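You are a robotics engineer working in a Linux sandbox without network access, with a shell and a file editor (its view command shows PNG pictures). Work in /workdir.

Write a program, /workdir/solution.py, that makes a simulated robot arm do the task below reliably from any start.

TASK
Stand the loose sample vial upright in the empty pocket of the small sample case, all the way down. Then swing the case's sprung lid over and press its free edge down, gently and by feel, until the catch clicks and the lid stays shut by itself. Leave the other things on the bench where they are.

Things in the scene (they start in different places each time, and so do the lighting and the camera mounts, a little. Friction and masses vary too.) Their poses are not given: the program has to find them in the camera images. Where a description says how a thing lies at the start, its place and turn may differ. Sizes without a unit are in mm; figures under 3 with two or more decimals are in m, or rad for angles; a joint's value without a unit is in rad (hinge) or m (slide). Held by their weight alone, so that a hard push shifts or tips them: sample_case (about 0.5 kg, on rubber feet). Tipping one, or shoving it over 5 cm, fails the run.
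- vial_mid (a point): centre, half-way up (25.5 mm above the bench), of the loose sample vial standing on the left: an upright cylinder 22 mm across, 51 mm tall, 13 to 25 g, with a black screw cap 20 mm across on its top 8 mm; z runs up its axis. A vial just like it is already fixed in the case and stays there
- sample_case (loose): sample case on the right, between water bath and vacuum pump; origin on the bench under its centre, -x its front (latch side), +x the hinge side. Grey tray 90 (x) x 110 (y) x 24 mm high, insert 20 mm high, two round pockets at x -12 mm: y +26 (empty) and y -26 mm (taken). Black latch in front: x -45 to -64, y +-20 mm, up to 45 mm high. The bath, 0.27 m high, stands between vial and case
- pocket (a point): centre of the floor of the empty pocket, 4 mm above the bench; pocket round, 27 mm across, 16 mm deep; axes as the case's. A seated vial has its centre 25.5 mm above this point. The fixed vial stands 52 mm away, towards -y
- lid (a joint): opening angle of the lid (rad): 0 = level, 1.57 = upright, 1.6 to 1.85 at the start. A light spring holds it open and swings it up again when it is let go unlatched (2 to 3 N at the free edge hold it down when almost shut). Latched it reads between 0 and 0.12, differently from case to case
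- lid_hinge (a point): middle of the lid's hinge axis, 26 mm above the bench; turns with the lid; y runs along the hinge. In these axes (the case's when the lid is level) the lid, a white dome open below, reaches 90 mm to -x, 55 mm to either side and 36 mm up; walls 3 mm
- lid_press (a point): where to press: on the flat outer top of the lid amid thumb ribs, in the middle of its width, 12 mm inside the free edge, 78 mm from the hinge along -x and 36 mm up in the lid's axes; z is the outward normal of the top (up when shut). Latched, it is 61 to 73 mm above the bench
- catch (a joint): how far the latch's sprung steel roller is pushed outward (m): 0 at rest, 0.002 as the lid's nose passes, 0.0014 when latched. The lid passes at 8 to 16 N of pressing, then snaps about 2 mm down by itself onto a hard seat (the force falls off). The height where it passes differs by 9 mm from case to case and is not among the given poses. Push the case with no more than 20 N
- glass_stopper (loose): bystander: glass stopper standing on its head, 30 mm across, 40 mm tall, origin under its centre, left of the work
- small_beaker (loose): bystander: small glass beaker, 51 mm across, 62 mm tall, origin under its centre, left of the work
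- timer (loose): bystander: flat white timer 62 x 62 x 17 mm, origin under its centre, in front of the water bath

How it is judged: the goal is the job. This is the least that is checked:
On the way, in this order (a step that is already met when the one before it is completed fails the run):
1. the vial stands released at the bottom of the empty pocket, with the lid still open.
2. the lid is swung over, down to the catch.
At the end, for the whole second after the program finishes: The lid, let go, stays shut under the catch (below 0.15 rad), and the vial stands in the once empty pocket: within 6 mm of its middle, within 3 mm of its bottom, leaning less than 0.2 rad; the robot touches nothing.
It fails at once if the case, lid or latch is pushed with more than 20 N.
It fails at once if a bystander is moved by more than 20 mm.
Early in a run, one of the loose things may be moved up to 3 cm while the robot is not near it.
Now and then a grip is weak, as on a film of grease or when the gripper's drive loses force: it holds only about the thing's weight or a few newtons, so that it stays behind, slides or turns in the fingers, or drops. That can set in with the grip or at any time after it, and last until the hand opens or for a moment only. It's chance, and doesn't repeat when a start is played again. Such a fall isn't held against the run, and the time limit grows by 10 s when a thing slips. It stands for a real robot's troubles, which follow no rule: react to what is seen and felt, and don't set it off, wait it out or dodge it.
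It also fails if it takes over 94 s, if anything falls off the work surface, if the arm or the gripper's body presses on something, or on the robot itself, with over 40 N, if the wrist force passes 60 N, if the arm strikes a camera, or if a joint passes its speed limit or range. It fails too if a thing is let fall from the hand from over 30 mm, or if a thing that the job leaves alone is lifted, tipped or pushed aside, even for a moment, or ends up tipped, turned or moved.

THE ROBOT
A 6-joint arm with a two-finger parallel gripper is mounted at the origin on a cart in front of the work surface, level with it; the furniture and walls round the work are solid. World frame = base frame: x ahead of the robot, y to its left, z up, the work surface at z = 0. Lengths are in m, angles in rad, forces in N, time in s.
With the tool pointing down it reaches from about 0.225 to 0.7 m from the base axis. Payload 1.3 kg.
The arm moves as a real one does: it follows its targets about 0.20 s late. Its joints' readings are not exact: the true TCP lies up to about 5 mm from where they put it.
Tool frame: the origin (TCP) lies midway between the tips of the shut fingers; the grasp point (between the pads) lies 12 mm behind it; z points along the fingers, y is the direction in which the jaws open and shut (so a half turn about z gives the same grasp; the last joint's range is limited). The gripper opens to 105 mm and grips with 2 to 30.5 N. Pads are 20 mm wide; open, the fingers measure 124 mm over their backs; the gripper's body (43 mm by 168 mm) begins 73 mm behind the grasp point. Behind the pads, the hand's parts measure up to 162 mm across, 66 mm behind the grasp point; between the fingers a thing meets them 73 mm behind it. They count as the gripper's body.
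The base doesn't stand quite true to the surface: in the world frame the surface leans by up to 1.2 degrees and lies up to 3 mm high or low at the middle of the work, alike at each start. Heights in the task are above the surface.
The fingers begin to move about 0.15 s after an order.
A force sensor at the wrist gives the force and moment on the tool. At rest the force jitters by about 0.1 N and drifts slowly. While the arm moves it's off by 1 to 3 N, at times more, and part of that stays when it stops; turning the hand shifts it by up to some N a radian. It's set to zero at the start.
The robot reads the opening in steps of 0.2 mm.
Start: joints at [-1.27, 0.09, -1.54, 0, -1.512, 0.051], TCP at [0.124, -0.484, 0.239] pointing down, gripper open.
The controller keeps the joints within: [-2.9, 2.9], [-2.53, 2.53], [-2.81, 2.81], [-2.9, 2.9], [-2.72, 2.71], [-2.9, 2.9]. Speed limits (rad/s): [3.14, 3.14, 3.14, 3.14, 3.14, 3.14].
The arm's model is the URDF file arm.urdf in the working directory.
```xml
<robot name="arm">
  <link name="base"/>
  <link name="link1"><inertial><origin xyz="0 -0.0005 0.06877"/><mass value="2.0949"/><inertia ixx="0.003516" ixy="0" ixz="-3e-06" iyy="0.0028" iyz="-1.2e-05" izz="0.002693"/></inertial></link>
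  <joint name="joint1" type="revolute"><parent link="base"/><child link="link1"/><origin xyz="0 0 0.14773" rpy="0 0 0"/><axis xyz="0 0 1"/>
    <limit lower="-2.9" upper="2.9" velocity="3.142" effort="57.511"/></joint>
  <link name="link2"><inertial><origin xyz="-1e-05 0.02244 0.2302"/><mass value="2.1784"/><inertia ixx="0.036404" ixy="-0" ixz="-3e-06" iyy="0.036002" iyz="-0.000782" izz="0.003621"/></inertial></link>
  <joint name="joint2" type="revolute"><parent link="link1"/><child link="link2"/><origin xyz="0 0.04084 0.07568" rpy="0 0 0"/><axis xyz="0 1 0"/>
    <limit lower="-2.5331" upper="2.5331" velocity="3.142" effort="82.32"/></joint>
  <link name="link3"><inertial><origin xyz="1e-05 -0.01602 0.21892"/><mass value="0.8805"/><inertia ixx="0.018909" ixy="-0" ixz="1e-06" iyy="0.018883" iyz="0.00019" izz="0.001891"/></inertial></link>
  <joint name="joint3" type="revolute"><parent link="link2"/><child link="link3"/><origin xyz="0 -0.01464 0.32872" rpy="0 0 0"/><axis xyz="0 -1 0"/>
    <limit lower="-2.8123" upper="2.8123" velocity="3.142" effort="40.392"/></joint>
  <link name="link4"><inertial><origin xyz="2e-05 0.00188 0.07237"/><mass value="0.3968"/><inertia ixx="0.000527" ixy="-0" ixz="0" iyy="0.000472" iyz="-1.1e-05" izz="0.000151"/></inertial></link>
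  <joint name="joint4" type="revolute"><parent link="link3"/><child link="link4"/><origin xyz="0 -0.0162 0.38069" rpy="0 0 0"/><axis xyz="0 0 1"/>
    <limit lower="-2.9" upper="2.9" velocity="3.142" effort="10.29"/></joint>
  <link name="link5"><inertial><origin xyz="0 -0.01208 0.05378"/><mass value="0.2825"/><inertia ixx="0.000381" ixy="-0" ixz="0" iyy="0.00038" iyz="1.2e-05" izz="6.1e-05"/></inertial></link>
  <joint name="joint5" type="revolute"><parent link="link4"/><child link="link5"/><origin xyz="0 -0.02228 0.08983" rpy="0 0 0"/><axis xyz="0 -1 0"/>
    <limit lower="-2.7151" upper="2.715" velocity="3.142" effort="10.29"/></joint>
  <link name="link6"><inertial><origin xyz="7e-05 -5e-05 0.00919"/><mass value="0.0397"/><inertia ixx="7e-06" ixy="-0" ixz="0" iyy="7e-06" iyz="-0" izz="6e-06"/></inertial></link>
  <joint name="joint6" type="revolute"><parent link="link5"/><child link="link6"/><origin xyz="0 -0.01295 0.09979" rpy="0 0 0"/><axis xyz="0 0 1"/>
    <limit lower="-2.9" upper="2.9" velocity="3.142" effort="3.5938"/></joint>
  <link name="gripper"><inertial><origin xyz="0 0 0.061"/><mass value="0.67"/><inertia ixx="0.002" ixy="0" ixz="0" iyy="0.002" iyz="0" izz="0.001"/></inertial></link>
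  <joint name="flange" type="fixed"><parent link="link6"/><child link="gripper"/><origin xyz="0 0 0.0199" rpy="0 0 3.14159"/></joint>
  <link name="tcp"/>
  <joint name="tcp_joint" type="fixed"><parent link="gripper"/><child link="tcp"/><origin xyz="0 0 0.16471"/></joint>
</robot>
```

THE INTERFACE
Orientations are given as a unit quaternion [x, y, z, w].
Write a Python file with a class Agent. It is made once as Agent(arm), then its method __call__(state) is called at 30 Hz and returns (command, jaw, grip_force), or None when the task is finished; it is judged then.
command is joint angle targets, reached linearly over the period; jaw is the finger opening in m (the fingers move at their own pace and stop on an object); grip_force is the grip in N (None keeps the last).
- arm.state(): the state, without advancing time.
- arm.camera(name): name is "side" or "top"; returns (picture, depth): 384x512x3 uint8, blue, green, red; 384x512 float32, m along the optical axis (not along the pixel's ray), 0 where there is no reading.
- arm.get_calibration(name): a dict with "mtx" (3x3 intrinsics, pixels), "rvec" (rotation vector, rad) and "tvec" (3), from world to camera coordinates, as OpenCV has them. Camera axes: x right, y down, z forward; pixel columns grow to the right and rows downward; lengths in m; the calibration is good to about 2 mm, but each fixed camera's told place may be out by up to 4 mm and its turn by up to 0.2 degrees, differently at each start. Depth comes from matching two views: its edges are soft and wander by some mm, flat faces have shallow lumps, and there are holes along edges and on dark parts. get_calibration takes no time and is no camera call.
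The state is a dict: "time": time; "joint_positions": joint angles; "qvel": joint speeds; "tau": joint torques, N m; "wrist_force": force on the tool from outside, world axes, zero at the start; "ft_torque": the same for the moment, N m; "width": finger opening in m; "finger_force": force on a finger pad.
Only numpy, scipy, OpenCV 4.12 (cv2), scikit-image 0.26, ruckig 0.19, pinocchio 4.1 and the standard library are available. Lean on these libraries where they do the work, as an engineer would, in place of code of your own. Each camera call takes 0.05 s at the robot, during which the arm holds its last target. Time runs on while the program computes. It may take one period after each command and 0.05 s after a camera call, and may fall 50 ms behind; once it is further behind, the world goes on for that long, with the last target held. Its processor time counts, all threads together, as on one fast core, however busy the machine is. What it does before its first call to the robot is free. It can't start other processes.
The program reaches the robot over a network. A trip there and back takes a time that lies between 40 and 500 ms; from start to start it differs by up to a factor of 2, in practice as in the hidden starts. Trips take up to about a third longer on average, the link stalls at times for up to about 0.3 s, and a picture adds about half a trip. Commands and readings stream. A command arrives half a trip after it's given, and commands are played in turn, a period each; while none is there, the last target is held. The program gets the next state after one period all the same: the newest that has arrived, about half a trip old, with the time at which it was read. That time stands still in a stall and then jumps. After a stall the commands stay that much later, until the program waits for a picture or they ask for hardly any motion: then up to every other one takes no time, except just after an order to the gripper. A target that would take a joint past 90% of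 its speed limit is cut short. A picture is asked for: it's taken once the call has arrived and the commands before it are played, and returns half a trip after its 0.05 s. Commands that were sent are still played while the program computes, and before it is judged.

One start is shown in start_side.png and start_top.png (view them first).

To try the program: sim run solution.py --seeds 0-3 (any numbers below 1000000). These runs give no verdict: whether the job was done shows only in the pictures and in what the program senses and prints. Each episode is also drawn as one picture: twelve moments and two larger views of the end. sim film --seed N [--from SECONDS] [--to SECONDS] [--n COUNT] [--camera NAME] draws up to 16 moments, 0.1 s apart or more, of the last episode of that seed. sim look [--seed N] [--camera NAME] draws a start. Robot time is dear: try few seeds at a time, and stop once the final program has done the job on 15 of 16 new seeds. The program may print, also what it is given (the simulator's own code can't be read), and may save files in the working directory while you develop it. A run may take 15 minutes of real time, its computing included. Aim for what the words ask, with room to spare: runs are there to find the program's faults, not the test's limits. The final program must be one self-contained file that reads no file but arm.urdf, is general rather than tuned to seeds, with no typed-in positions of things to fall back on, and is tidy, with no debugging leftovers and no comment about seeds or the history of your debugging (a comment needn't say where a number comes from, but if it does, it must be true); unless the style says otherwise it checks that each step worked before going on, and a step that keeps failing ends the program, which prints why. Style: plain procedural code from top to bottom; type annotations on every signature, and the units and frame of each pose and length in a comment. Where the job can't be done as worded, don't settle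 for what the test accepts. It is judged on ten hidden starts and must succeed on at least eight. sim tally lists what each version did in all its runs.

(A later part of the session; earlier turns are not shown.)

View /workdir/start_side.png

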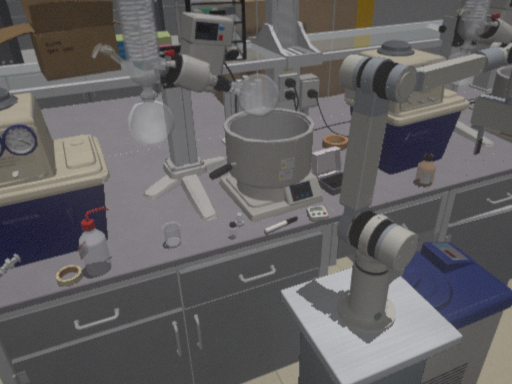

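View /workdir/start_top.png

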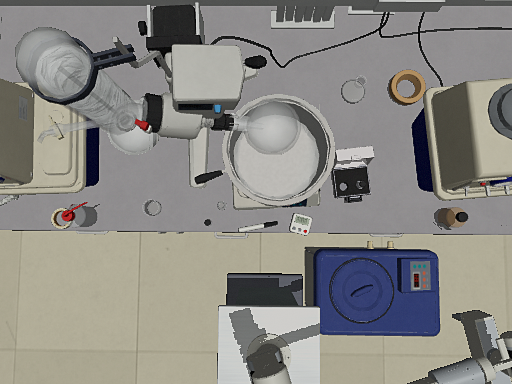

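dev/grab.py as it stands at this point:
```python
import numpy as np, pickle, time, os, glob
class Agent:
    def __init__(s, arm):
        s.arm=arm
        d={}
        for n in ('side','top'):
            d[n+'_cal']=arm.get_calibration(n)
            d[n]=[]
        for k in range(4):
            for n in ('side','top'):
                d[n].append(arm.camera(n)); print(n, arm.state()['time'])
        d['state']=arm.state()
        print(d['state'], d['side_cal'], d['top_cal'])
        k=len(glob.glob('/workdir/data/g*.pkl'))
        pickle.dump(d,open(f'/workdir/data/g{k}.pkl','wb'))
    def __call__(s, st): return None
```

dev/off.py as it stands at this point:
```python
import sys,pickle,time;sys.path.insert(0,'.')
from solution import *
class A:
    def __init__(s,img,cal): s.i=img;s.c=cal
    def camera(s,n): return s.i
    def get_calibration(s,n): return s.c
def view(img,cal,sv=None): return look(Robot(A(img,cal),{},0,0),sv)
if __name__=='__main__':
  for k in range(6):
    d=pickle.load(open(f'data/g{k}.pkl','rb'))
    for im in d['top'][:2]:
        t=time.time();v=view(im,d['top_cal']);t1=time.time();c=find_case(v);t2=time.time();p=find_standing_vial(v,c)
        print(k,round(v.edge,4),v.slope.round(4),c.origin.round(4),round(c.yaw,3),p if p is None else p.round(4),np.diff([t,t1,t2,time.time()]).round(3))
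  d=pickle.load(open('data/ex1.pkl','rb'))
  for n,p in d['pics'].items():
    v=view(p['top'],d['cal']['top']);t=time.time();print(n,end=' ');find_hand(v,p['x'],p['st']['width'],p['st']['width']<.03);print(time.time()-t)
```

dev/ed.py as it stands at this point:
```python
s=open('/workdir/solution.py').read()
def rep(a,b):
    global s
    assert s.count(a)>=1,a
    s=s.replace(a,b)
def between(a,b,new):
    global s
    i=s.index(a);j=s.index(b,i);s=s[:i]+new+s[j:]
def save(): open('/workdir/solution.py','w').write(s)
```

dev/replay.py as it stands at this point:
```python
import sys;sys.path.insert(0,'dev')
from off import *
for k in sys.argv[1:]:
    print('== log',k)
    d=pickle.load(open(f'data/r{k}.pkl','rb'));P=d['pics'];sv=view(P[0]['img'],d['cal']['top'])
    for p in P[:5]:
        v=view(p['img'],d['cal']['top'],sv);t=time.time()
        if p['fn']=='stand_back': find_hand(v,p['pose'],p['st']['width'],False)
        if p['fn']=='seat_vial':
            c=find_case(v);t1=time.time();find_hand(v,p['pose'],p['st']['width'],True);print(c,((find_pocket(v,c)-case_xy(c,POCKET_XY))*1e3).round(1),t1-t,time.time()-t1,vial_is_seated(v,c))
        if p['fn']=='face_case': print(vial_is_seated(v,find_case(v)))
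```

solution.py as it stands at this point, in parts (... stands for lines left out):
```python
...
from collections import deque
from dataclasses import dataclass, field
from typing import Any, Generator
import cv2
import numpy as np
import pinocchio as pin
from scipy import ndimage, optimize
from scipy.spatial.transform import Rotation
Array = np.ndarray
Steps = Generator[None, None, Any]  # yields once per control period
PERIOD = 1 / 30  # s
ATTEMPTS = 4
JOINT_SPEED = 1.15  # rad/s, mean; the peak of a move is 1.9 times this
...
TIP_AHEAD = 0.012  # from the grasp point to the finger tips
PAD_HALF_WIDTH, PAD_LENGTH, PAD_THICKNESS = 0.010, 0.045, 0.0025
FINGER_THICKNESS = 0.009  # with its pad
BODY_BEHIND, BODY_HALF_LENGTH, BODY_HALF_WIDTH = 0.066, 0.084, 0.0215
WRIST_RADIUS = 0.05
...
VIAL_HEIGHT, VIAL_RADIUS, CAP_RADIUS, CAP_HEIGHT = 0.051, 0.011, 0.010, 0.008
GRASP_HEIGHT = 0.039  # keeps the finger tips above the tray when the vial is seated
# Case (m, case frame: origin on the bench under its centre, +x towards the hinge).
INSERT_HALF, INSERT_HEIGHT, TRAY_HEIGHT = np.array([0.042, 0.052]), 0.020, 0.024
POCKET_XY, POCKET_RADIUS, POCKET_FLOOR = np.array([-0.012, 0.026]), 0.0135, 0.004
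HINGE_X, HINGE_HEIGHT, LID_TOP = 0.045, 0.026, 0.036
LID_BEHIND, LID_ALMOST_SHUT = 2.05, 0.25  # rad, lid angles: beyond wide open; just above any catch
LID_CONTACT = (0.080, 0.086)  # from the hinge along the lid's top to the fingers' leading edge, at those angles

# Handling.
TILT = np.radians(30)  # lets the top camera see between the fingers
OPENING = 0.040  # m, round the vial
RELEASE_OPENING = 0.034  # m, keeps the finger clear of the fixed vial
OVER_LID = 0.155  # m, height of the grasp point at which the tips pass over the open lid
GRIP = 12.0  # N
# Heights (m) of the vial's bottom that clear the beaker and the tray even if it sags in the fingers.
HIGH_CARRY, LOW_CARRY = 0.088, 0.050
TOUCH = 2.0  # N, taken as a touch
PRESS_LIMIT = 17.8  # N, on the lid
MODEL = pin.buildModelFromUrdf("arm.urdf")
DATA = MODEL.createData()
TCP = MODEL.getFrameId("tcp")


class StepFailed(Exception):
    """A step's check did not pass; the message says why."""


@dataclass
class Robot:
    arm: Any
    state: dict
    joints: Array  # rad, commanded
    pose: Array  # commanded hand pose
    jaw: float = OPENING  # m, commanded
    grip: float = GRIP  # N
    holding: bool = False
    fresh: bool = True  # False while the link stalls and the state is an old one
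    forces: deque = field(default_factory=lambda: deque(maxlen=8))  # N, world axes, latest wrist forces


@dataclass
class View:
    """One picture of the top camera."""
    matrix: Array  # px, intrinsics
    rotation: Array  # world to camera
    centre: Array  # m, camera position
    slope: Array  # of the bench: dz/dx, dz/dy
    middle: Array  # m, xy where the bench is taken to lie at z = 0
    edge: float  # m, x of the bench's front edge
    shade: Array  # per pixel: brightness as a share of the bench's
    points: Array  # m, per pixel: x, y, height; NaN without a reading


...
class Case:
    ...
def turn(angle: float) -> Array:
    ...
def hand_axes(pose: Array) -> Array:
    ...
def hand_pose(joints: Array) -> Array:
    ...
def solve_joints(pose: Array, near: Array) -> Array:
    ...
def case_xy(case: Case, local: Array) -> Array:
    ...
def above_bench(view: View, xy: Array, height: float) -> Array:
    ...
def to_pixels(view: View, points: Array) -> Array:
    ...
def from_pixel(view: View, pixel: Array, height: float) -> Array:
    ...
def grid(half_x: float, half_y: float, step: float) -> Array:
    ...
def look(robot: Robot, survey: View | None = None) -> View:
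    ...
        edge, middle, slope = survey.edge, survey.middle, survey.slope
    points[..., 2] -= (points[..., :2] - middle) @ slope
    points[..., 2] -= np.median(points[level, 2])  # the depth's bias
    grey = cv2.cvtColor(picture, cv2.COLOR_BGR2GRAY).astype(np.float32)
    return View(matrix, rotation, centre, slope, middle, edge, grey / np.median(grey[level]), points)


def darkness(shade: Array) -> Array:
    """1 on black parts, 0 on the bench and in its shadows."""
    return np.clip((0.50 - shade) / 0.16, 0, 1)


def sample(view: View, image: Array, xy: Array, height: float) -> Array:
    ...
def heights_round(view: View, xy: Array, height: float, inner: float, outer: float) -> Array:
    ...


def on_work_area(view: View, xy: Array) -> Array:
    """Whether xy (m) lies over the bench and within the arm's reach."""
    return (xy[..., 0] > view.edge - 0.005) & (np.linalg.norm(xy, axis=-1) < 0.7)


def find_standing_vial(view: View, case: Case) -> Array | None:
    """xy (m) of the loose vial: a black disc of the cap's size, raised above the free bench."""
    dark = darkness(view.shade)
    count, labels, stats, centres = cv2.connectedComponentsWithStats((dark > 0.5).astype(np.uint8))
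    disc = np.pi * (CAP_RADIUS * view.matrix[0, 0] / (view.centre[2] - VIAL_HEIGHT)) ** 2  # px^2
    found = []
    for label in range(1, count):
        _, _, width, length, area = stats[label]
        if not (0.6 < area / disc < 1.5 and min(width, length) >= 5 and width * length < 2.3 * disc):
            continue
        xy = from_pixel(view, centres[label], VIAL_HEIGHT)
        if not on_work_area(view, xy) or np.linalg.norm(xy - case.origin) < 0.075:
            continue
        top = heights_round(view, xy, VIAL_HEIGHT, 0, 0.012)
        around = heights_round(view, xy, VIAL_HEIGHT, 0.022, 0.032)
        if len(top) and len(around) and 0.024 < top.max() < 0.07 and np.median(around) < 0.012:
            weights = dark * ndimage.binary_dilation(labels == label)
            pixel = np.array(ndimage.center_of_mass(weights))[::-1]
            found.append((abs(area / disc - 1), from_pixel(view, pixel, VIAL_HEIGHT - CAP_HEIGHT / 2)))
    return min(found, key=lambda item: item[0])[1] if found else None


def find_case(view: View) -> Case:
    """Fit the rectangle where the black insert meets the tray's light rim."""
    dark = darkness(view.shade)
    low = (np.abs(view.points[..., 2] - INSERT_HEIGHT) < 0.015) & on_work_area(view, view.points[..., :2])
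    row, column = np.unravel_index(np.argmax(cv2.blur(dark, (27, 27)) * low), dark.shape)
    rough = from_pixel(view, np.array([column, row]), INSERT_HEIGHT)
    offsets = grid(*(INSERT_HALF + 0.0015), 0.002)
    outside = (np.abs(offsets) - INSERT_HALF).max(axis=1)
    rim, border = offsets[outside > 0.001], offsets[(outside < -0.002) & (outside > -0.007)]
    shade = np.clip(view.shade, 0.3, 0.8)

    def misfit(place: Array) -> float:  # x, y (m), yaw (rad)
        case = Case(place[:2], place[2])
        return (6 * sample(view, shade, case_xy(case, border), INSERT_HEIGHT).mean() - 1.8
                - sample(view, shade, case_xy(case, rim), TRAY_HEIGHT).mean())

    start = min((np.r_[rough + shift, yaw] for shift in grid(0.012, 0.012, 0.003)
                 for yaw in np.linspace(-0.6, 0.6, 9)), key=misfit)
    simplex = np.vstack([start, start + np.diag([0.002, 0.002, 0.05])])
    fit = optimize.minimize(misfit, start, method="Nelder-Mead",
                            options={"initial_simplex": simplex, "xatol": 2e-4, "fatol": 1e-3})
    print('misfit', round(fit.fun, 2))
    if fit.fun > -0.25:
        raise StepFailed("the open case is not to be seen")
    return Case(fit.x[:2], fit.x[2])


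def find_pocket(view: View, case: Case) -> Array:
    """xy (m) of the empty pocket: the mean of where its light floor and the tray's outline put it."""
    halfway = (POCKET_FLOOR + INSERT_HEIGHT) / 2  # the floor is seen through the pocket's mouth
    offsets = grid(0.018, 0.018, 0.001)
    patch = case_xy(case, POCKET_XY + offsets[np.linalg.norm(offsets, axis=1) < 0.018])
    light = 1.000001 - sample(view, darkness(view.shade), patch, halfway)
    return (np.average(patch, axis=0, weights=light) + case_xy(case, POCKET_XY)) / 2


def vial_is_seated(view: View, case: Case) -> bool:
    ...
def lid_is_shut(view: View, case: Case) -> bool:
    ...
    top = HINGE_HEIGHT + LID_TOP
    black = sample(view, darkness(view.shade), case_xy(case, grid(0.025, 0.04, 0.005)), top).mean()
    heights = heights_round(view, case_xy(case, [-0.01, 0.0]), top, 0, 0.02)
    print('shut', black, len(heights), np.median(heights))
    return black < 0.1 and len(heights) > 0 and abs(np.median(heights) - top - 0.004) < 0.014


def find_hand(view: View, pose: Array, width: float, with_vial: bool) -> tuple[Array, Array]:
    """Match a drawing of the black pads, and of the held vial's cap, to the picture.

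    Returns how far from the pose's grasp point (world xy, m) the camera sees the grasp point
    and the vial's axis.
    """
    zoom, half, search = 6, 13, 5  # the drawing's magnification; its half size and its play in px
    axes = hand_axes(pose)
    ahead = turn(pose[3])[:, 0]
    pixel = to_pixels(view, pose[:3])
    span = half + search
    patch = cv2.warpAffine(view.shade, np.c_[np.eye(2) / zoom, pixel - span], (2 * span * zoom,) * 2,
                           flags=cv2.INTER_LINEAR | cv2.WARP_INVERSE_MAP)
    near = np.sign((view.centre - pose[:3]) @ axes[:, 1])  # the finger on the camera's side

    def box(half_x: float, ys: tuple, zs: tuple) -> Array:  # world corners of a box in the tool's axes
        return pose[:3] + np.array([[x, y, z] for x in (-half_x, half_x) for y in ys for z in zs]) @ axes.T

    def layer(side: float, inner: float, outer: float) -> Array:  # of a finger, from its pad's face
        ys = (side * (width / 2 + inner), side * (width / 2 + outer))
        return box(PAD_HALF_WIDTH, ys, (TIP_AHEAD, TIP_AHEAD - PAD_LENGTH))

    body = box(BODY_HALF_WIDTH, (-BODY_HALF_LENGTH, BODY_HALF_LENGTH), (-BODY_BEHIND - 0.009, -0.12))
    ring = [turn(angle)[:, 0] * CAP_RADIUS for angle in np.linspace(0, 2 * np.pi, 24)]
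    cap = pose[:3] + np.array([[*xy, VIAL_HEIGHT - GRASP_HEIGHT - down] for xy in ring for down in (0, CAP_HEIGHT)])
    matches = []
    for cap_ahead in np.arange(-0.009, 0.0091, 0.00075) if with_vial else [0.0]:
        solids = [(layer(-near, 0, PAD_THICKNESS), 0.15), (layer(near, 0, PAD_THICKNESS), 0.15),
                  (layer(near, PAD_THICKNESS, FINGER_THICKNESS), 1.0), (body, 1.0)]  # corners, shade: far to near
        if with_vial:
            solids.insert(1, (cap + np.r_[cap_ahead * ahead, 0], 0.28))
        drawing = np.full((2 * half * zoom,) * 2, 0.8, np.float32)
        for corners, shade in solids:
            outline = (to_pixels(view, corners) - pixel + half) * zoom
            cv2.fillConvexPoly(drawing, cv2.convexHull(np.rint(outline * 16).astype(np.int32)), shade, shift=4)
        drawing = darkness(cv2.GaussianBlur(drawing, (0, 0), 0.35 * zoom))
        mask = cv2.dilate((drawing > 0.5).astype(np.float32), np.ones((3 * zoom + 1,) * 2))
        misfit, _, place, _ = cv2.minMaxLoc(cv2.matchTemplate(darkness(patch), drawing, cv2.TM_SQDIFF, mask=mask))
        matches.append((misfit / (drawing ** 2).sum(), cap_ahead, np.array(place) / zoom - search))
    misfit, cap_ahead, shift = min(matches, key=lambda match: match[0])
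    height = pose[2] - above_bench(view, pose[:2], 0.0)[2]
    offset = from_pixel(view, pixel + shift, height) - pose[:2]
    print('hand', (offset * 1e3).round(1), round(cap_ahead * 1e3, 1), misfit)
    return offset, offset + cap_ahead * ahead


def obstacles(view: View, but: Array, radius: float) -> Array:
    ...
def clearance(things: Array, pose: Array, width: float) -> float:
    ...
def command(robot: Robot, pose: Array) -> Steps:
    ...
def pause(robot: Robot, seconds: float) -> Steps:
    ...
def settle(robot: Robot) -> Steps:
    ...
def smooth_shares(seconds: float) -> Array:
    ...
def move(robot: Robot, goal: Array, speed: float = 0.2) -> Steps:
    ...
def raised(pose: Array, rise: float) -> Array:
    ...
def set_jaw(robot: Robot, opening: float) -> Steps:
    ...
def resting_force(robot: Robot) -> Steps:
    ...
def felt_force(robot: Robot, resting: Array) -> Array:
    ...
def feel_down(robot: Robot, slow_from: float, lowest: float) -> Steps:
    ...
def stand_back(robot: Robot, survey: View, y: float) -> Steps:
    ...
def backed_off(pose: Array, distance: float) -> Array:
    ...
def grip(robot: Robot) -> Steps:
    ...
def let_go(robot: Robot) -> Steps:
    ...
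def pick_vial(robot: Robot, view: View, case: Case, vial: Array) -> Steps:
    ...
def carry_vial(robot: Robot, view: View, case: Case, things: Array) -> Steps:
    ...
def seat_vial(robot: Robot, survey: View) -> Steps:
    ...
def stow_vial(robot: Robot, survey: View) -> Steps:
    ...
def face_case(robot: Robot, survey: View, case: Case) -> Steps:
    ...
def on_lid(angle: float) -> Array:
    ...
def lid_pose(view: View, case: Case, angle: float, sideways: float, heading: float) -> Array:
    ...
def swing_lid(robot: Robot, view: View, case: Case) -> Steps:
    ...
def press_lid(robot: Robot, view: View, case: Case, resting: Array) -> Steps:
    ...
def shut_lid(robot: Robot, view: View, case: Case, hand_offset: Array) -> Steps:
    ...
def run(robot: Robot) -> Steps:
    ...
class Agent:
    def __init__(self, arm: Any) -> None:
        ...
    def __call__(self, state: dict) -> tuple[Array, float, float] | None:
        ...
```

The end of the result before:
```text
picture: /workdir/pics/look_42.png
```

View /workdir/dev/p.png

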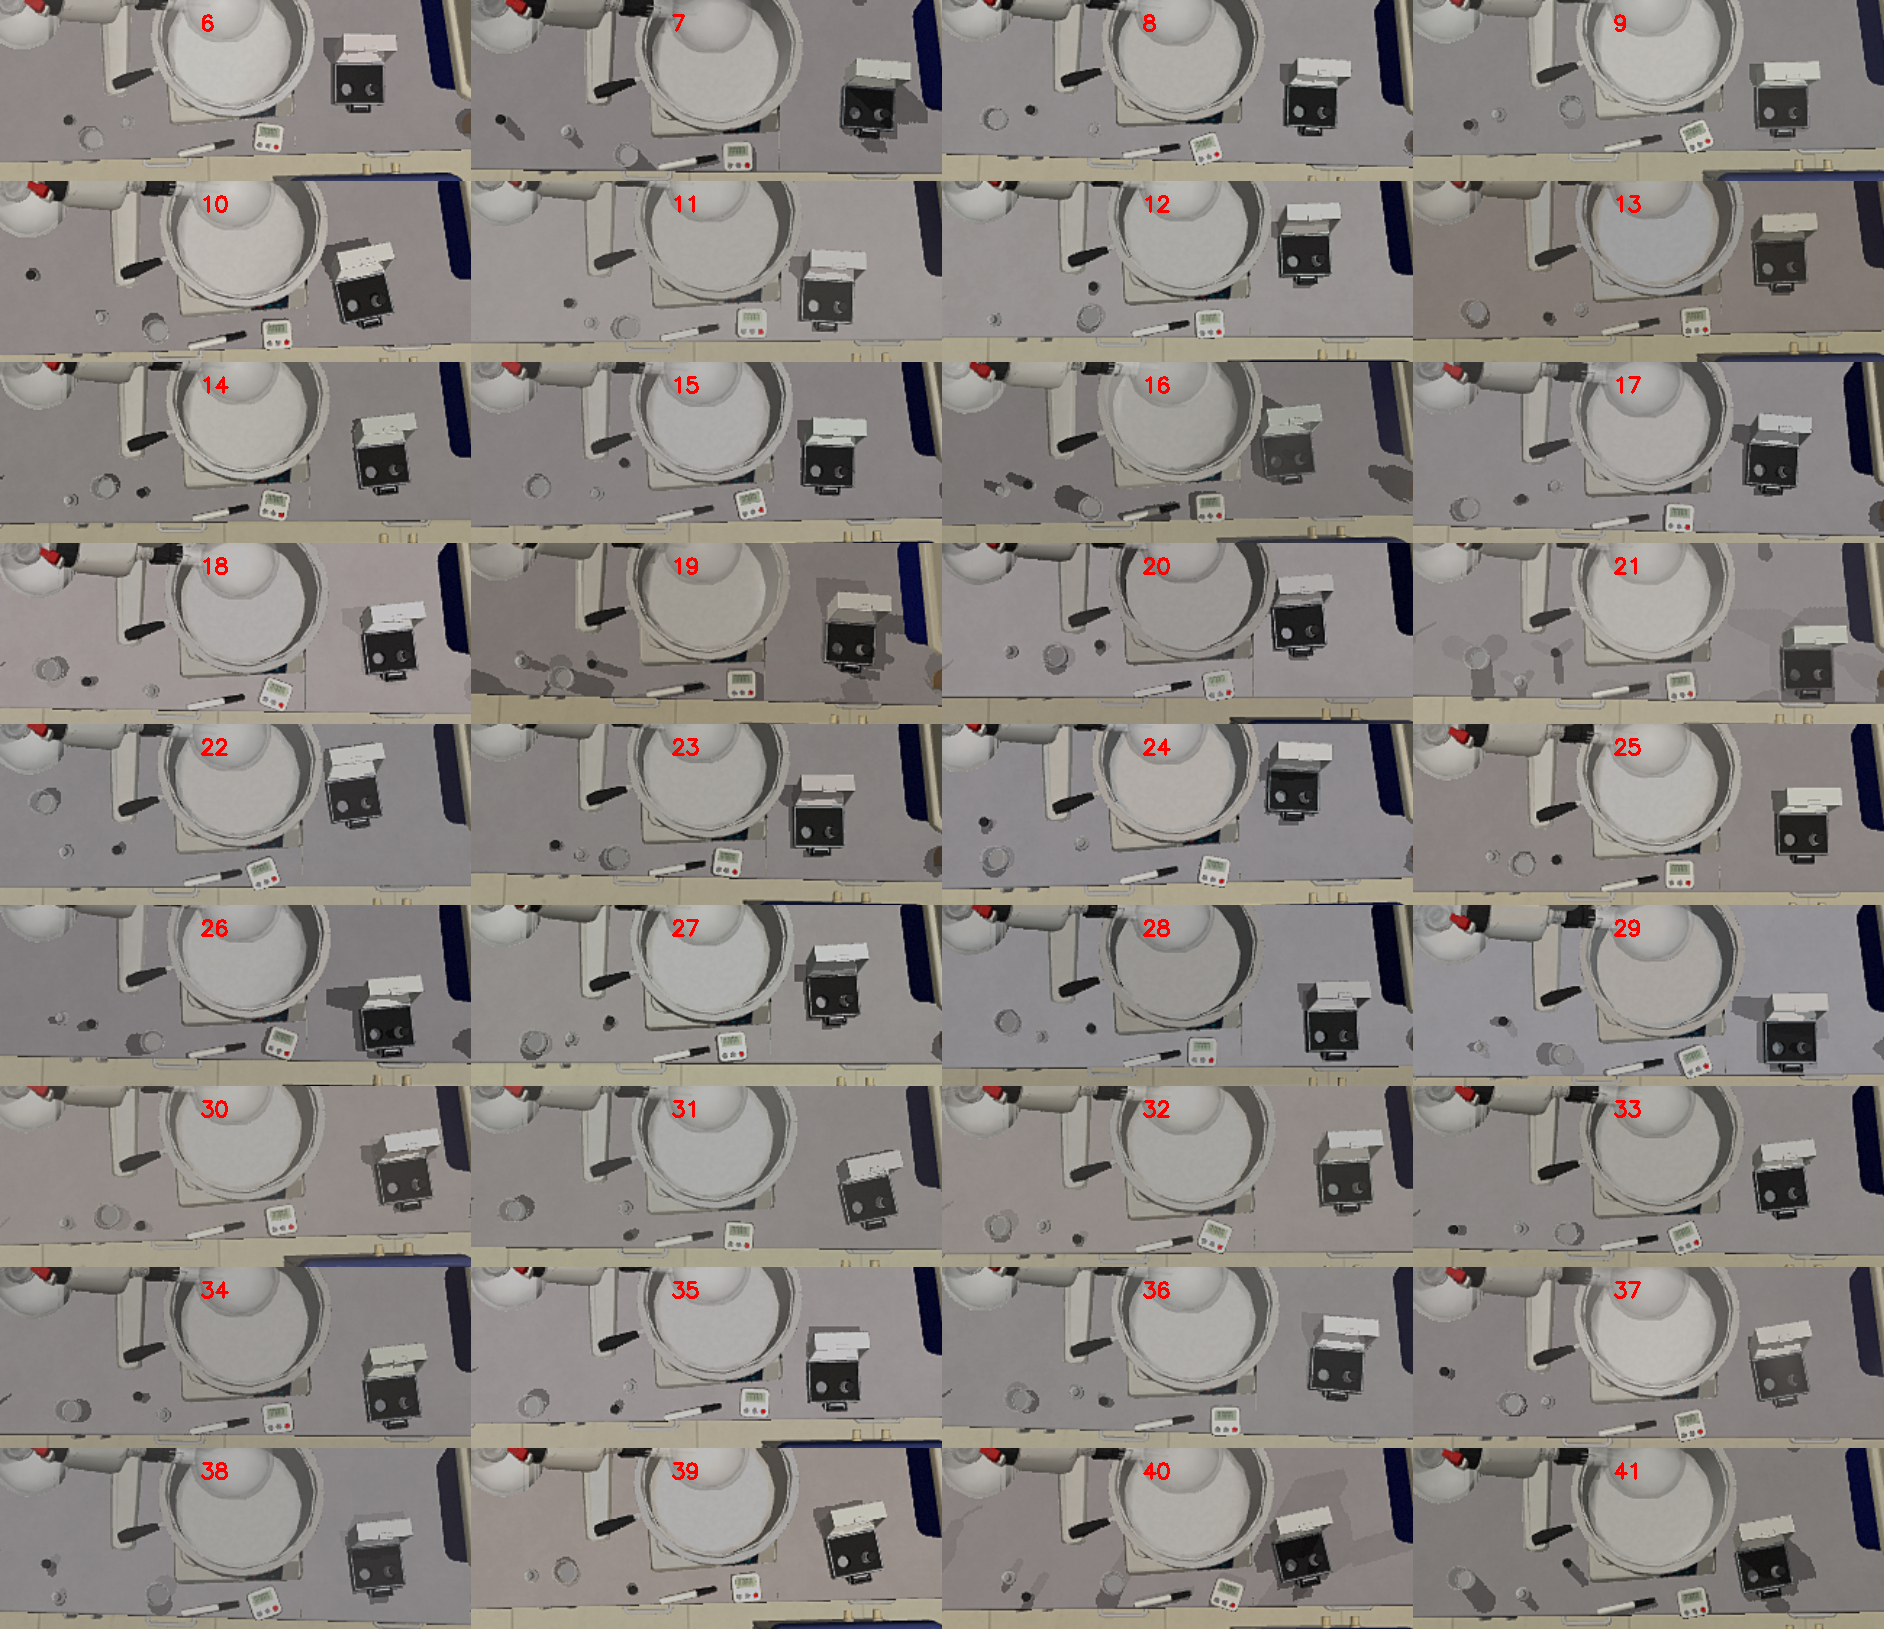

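```bash
cd /workdir; cat > dev/grab.py <<'E'
import pickle, glob
class Agent:
    def __init__(s, arm):
        d={'top_cal':arm.get_calibration('top'),'top':[arm.camera('top')],'state':arm.state()}
        k=len(glob.glob('/workdir/data/g*.pkl'));print('g',k)
        pickle.dump(d,open(f'/workdir/data/g{k}.pkl','wb'))
    def __call__(s, st): return None
E
for s in 11 20 23 25 42 44 26 41; do sim run dev/grab.py --seeds $s | grep -E "^    g" | tr -d '\n'; echo " seed $s"; done
python3 - <<'E'
import sys;sys.path.insert(0,'/workdir/dev')
from off import *
O=[]
for k in range(6,14):
    d=pickle.load(open(f'data/g{k}.pkl','rb'));v=view(d['top'][0],d['top_cal'])
    u,w=to_pixels(v,np.array([.49,0,0])).astype(int)
    im=np.clip(v.shade[w-40:w+36,u-140:u+145],0,1.2)
    O.append(cv2.resize(np.hstack([cv2.cvtColor((im/1.2*255).astype('u1'),cv2.COLOR_GRAY2BGR),cv2.applyColorMap((np.clip(im,0,1)*255).astype('u1'),cv2.COLORMAP_TURBO)]),None,fx=3.3,fy=3.3,interpolation=0))
O.append(cv2.applyColorMap(np.tile((np.floor(np.linspace(0,9.99,O[0].shape[1]))*25.5+12).astype('u1'),(20,1)),cv2.COLORMAP_TURBO))
cv2.imwrite('dev/p.png',np.vstack(O))
E
```

View /workdir/dev/p.png

```text
    g 6 seed 11
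    g 7 seed 20
    g 8 seed 23
    g 9 seed 25
    g 10 seed 42
    g 11 seed 44
    g 12 seed 26
    g 13 seed 41
```

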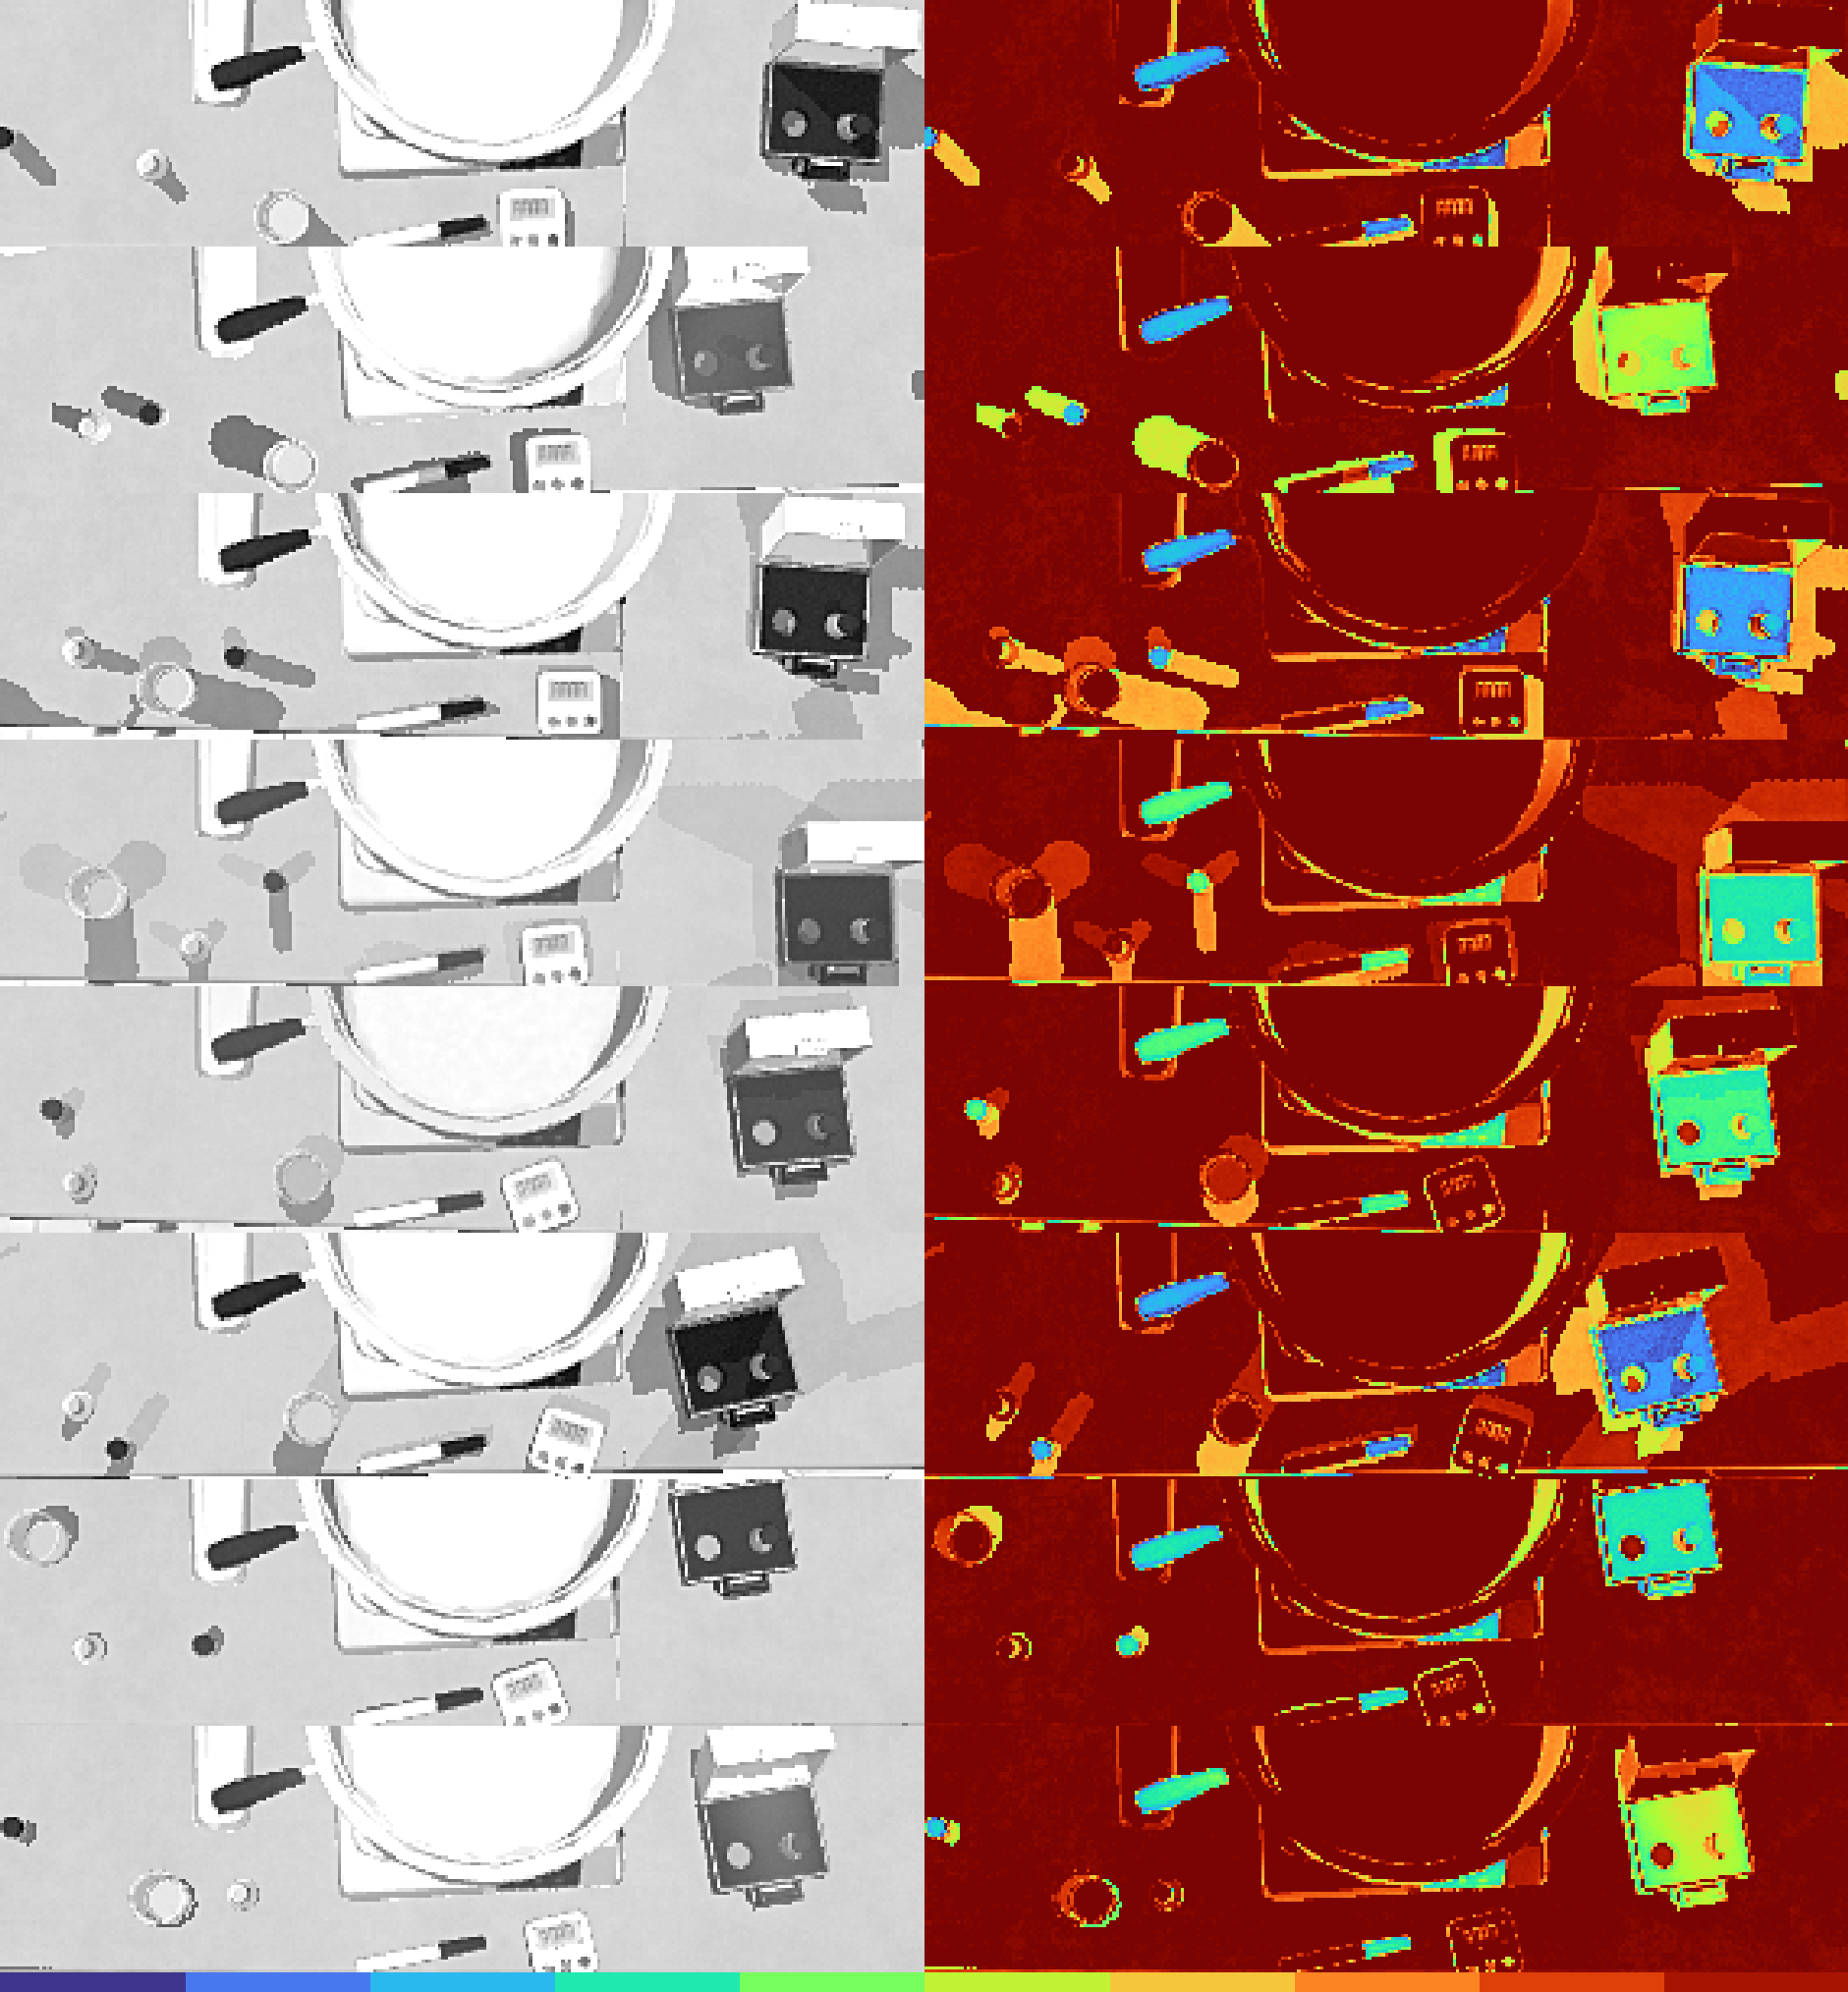

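```bash
cd /workdir; python3 - <<'E'
import sys;sys.path.insert(0,'dev')
from ed import *
rep('''# Handling.''','''# Brightness of the black parts as a share of the bench's, without glare.
INSERT_SHADE, CAP_SHADE, PAD_SHADE = 0.22, 0.27, 0.08

# Handling.''')
rep('''@dataclass
class Case:''','''@dataclass
class Vial:
    xy: Array  # m, of its middle
    lying: float | None  # rad, direction from its bottom to its cap; None if it stands


@dataclass
class Case:''')
rep('''def darkness(shade''','''def unveiled(shade: Array, seen: float, true: float) -> Array:
    """Shades with the glare taken out that makes a black part of shade `true` look like `seen`."""
    return 1 - (1 - shade) * (1 - true) / (1 - min(seen, 0.8))


def darkness(shade''')
between("def find_standing_vial","def find_case",'''def lying_direction(view: View, cap: Array) -> float | None:
    """Direction (rad) from bottom to cap of a vial that lies with its cap at xy (m), if one does."""
    heights = np.nan_to_num(view.points[..., 2])
    body = grid(0.016, 0.006, 0.002) - [0.024, 0]  # m, vial frame from the cap: x towards the cap
    flanks = np.vstack([grid(0.016, 0.002, 0.002) + [-0.024, side] for side in (-0.02, 0.02)])

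    def mean(image: Array, part: Array, angle: float) -> float:
        return float(sample(view, image, cap + part @ turn(angle).T, VIAL_RADIUS).mean())

    angle = max(np.radians(range(-180, 180, 4)), key=lambda a: mean(heights, body, a) - mean(heights, flanks, a))
    return angle if 0.013 < mean(heights, body, angle) < 0.025 and mean(heights, flanks, angle) < 0.012 else None


def find_vial(view: View, case: Case) -> Vial | None:
    """The loose vial, by its cap: the blackest spot of the right size and height on the bench."""
    smooth = cv2.blur(view.shade, (3, 3))
    rows, columns = np.nonzero((smooth == ndimage.minimum_filter(smooth, 9)) & (smooth < 0.66))
    half = 8  # px, of the patch round a spot
    pixel_area = ((view.centre[2] - VIAL_HEIGHT) / view.matrix[0, 0]) ** 2  # m^2
    for row, column in sorted(zip(rows, columns), key=lambda spot: smooth[spot]):
        xy = from_pixel(view, np.array([column, row]), VIAL_HEIGHT)
        in_case = (np.abs(turn(-case.yaw) @ (xy - case.origin) + [0.01, 0]) < [0.063, 0.062]).all()
        if in_case or not on_work_area(view, xy):
            continue
        patch = cv2.getRectSubPix(view.shade, (2 * half + 1,) * 2, (float(column), float(row)))
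        dark = darkness(unveiled(patch, smooth[row, column], CAP_SHADE))
        labels, _ = ndimage.label(dark > 0.5)
        spot = labels == labels[half, half]
        size = spot.sum() * pixel_area / (np.pi * CAP_RADIUS ** 2)  # 1: the cap seen end-on
        if not 0.3 < size < 1.6 or spot.sum() > spot[1:-1, 1:-1].sum():
            continue
        pixel = np.array(ndimage.center_of_mass(dark * ndimage.binary_dilation(spot)))[::-1] + [column, row] - half
        xy = from_pixel(view, pixel, VIAL_HEIGHT - CAP_HEIGHT / 2)
        top = heights_round(view, xy, VIAL_HEIGHT, 0, 0.012)
        around = heights_round(view, xy, VIAL_HEIGHT, 0.022, 0.032)
        if len(top) == 0 or len(around) == 0 or np.median(around) > 0.014 or top.max() > 0.07:
            continue
        print('spot', xy.round(3), round(float(smooth[row, column]), 2), round(size, 2), np.percentile(top, 90).round(3))
        if size > 0.65 and np.percentile(top, 90) > 0.027:
            return Vial(xy, None)
        cap = from_pixel(view, pixel, 1.5 * VIAL_RADIUS)
        direction = lying_direction(view, cap)
        if direction is not None:
            return Vial(cap - turn(direction)[:, 0] * (VIAL_HEIGHT - CAP_HEIGHT) / 2, direction)
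    return None


''')
between("    dark = darkness(view.shade)\n    low =","    rough =",'''    low = (np.abs(view.points[..., 2] - INSERT_HEIGHT) < 0.015) & on_work_area(view, view.points[..., :2])
    low = cv2.blur(low.astype(np.float32), (15, 15)) > 0.3
    smooth = cv2.blur(view.shade, (27, 27))
    row, column = np.unravel_index(np.argmin(np.where(low, smooth, 9)), smooth.shape)
''')
rep("    shade = np.clip(view.shade, 0.3, 0.8)\n",'''    black = np.median(sample(view, view.shade, rough + grid(0.03, 0.03, 0.005), INSERT_HEIGHT))
    shade = np.clip(unveiled(view.shade, black, INSERT_SHADE), 0.3, 0.8)
''')
between("def find_pocket","def find_hand",'''def pocket_lightness(view: View, case: Case, xy: Array, height: float) -> Array:
    """At points at xy and a height (m): 0 as black as the insert round the pocket, 1 clearly lighter."""
    ring = case_xy(case, [POCKET_XY + 0.019 * turn(angle)[:, 0] for angle in np.linspace(0, 2 * np.pi, 24)])
    black = np.median(sample(view, view.shade, ring, INSERT_HEIGHT))
    return np.clip((unveiled(sample(view, view.shade, xy, height), black, INSERT_SHADE) - 0.31) / 0.12, 0, 1)


def find_pocket(view: View, case: Case) -> Array:
    """xy (m) of the empty pocket: the mean of where its light floor and the tray's outline put it."""
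    offsets = grid(0.018, 0.018, 0.001)
    patch = case_xy(case, POCKET_XY + offsets[np.linalg.norm(offsets, axis=1) < 0.018])
    light = pocket_lightness(view, case, patch, (POCKET_FLOOR + INSERT_HEIGHT) / 2)  # seen through the mouth
    if light.mean() < 0.15:
        raise StepFailed("the empty pocket is not to be seen")
    return (np.average(patch, axis=0, weights=light) + case_xy(case, POCKET_XY)) / 2


def vial_is_seated(view: View, case: Case) -> bool:
    """Whether a black cap stands over the pocket and hides the far half of its light floor."""
    pocket, top = case_xy(case, POCKET_XY), POCKET_FLOOR + VIAL_HEIGHT
    light = pocket_lightness(view, case, pocket + grid(0.002, 0.002, 0.001), 0.6 * top).mean()
    heights = heights_round(view, pocket, top, 0, 0.012)
    print('seated', light, len(heights), heights.max(initial=0))
    return light < 0.5 and (len(heights) < 10 or 0.032 < heights.max() < 0.068)


def lid_is_shut(view: View, case: Case) -> bool:
    """Whether the insert is covered, at the height of a latched lid's top."""
    top = HINGE_HEIGHT + LID_TOP + 0.004
    heights = heights_round(view, case_xy(case, [-0.01, 0.0]), top, 0, 0.02)
    print('shut', len(heights), np.median(heights))
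    return len(heights) > 0 and abs(np.median(heights) - top) < 0.014


''')
rep("""    near = np.sign(""","""    dark = darkness(unveiled(patch, np.percentile(patch, 0.5), PAD_SHADE))
    near = np.sign(""")
rep("cv2.matchTemplate(darkness(patch),","cv2.matchTemplate(dark.astype(np.float32),")
rep("PAD_THICKNESS), 0.15)","PAD_THICKNESS), PAD_SHADE)");rep("0], 0.28))","0], CAP_SHADE))")
save()
E
cat > dev/off2.py <<'E'
import sys;sys.path.insert(0,'/workdir/dev')
from off import *
for k in range(14):
    d=pickle.load(open(f'data/g{k}.pkl','rb'));v=view(d['top'][0],d['top_cal']);t=time.time();c=find_case(v);t1=time.time()
    print('g',k,c.origin.round(3),round(c.yaw,3),((find_pocket(v,c)-case_xy(c,POCKET_XY))*2e3).round(1),vial_is_seated(v,c),find_vial(v,c),round(t1-t,2),round(time.time()-t1,2))
for k,i in((4,-2),(5,3),(5,-1),(6,-1),(7,-1),(8,-1),(3,-2)):
    d=pickle.load(open(f'data/r{k}.pkl','rb'));v=view(d['pics'][i]['img'],d['cal']['top']);print('r',k,find_vial(v,find_case(v)))
E
python3 dev/off2.py 2>&1| sed 's/np.float64//g'; python3 dev/replay.py 4 3 1 2 6 7 | grep -E "hand|seated"
```

```text
misfit -0.63
seated 1.0 45 0.020436114284136445
spot [0.444 0.333] 0.21 0.88 0.037
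g 0 [ 0.485 -0.302] -0.075 [-0.5  0.6] False Vial(xy=array([0.44359597, 0.33299813]), lying=None) 0.16 0.02
misfit -0.61
seated 1.0 49 0.02281281917856766
spot [0.412 0.192] 0.24 0.81 0.042
g 1 [ 0.499 -0.299] 0.094 [-0.6  1.2] False Vial(xy=array([0.41234747, 0.19192192]), lying=None) 0.15 0.02
misfit -0.69
seated 1.0 30 0.022403301304648716
spot [0.441 0.268] 0.24 1.0 0.04
g 2 [ 0.517 -0.316] -0.044 [-0.5 -1.3] False Vial(xy=array([0.44074179, 0.26846882]), lying=None) 0.15 0.02
misfit -0.58
seated 1.0 40 0.02260535439820119
spot [0.406 0.003] 0.14 1.54 0.015
spot [0.485 0.186] 0.2 0.87 0.042
g 3 [ 0.526 -0.345] 0.206 [-1.   2.3] False Vial(xy=array([0.48517488, 0.18568977]), lying=None) 0.16 0.03
misfit -0.65
seated 1.0 49 0.02087278485197782
spot [ 0.405 -0.   ] 0.15 1.59 0.014
spot [0.407 0.191] 0.25 0.84 0.04
g 4 [ 0.53  -0.341] -0.057 [-0.3  1.4] False Vial(xy=array([0.40734845, 0.19050274]), lying=None) 0.14 0.02
misfit -0.61
seated 1.0 10 0.020313577011861126
spot [0.524 0.424] 0.19 0.94 0.045
g 5 [ 0.468 -0.341] -0.017 [-0.1  1.9] False Vial(xy=array([0.52366534, 0.42432736]), lying=None) 0.1 0.01
misfit -0.56
seated 1.0 31 0.01725827956645271
spot [0.48  0.426] 0.18 1.01 0.039
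g 6 [ 0.514 -0.35 ] -0.076 [-1.6  0.5] False Vial(xy=array([0.48043169, 0.42619346]), lying=None) 0.1 0.01
misfit -0.6
seated 0.69074214 47 0.02182060305184373
spot [0.463 0.292] 0.23 0.87 0.038
g 7 [ 0.516 -0.271] 0.073 [0.5 2.9] False Vial(xy=array([0.46271078, 0.29229287]), lying=None) 0.1 0.01
misfit -0.56
seated 1.0 38 0.018821753397286364
spot [0.453 0.213] 0.21 0.91 0.037
g 8 [ 0.512 -0.346] -0.049 [-0.6 -0.3] False Vial(xy=array([0.45277185, 0.21276021]), lying=None) 0.09 0.01
misfit -0.56
seated 1.0 49 0.024555038714516007
spot [0.474 0.174] 0.4 0.93 0.038
g 9 [ 0.452 -0.372] 0.037 [-0.1  1.1] False Vial(xy=array([0.4743357 , 0.17446302]), lying=None) 0.16 0.02
misfit -0.57
seated 1.0 48 0.021438371372449073
spot [0.485 0.382] 0.37 0.98 0.041
g 10 [ 0.5   -0.323] 0.125 [-1.6  1.3] False Vial(xy=array([0.48491532, 0.38244223]), lying=None) 0.17 0.03
misfit -0.54
seated 1.0 49 0.024513091747848978
spot [0.412 0.323] 0.21 0.89 0.042
g 11 [ 0.493 -0.266] 0.214 [-1.1  1.1] False Vial(xy=array([0.41184588, 0.32327735]), lying=None) 0.13 0.02
misfit -0.61
seated 1.0 49 0.022837135206669818
spot [0.457 0.241] 0.31 0.93 0.044
g 12 [ 0.566 -0.27 ] 0.13 [0.2 1.2] False Vial(xy=array([0.4568052 , 0.24113392]), lying=None) 0.12 0.02
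misfit -0.61
seated 1.0 49 0.02178157414794755
spot [0.515 0.423] 0.22 0.89 0.042
g 13 [ 0.51  -0.295] 0.17 [-0.7  0.9] False Vial(xy=array([0.5145725 , 0.42264272]), lying=None) 0.1 0.01
misfit -0.58
spot [ 0.43  -0.249] 0.22 0.93 0.043
r 4 Vial(xy=array([ 0.43026561, -0.24927855]), lying=None)
misfit -0.61
spot [0.572 0.349] 0.17 0.6 0.02
r 5 Vial(xy=array([0.56706611, 0.37524815]), lying=(-1.1868238913561442))
misfit -0.61
spot [0.572 0.349] 0.17 0.6 0.018
r 5 Vial(xy=array([0.56706843, 0.37528513]), lying=(-1.1868238913561442))
misfit -0.63
spot [ 0.438 -0.125] 0.3 0.57 0.031
r 6 None
misfit -0.55
spot [ 0.469 -0.179] 0.27 0.49 0.036
spot [0.447 0.29 ] 0.64 0.49 0.032
r 7 Vial(xy=array([0.4260967 , 0.29628432]), lying=(-0.06981317007977318))
misfit -0.6
spot [ 0.42  -0.306] 0.15 0.57 0.015
r 8 None
misfit -0.54
spot [0.44  0.316] 0.52 0.91 0.001
r 3 None
hand [-2.6  8. ] 0.0 0.45939717
hand [-1.9  1.5] 0.0 0.1516748
seated 1.0 20 0.02196559209287174
seated 1.0 49 0.021184661585033165
hand [1.6 6.2] 0.0 0.4165109
hand [ 3.9 -1.7] 3.8 0.128497
seated 1.0 45 0.022140917240019566
seated 0.0 46 0.05199301869560122
hand [ 0.5 -0. ] 0.0 0.35496306
hand [-0.1 -7.4] 1.5 0.113824226
seated 1.0 49 0.025112111715763333
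seated 0.0 37 0.05431032353501258
hand [-2.6  4.7] 0.0 0.5057101
hand [-5.4 -1.2] 0.0 0.16218157
seated 1.0 31 0.0172888985299491
seated 0.08971407 47 0.04299331238338079
hand [-0.5  2.4] 0.0 0.5144064
hand [-0.4 -5.3] 0.0 0.76972866
hand [1.9 3.3] 0.0 0.5259683
hand [-0.1 -2.8] 0.0 0.67752993
```

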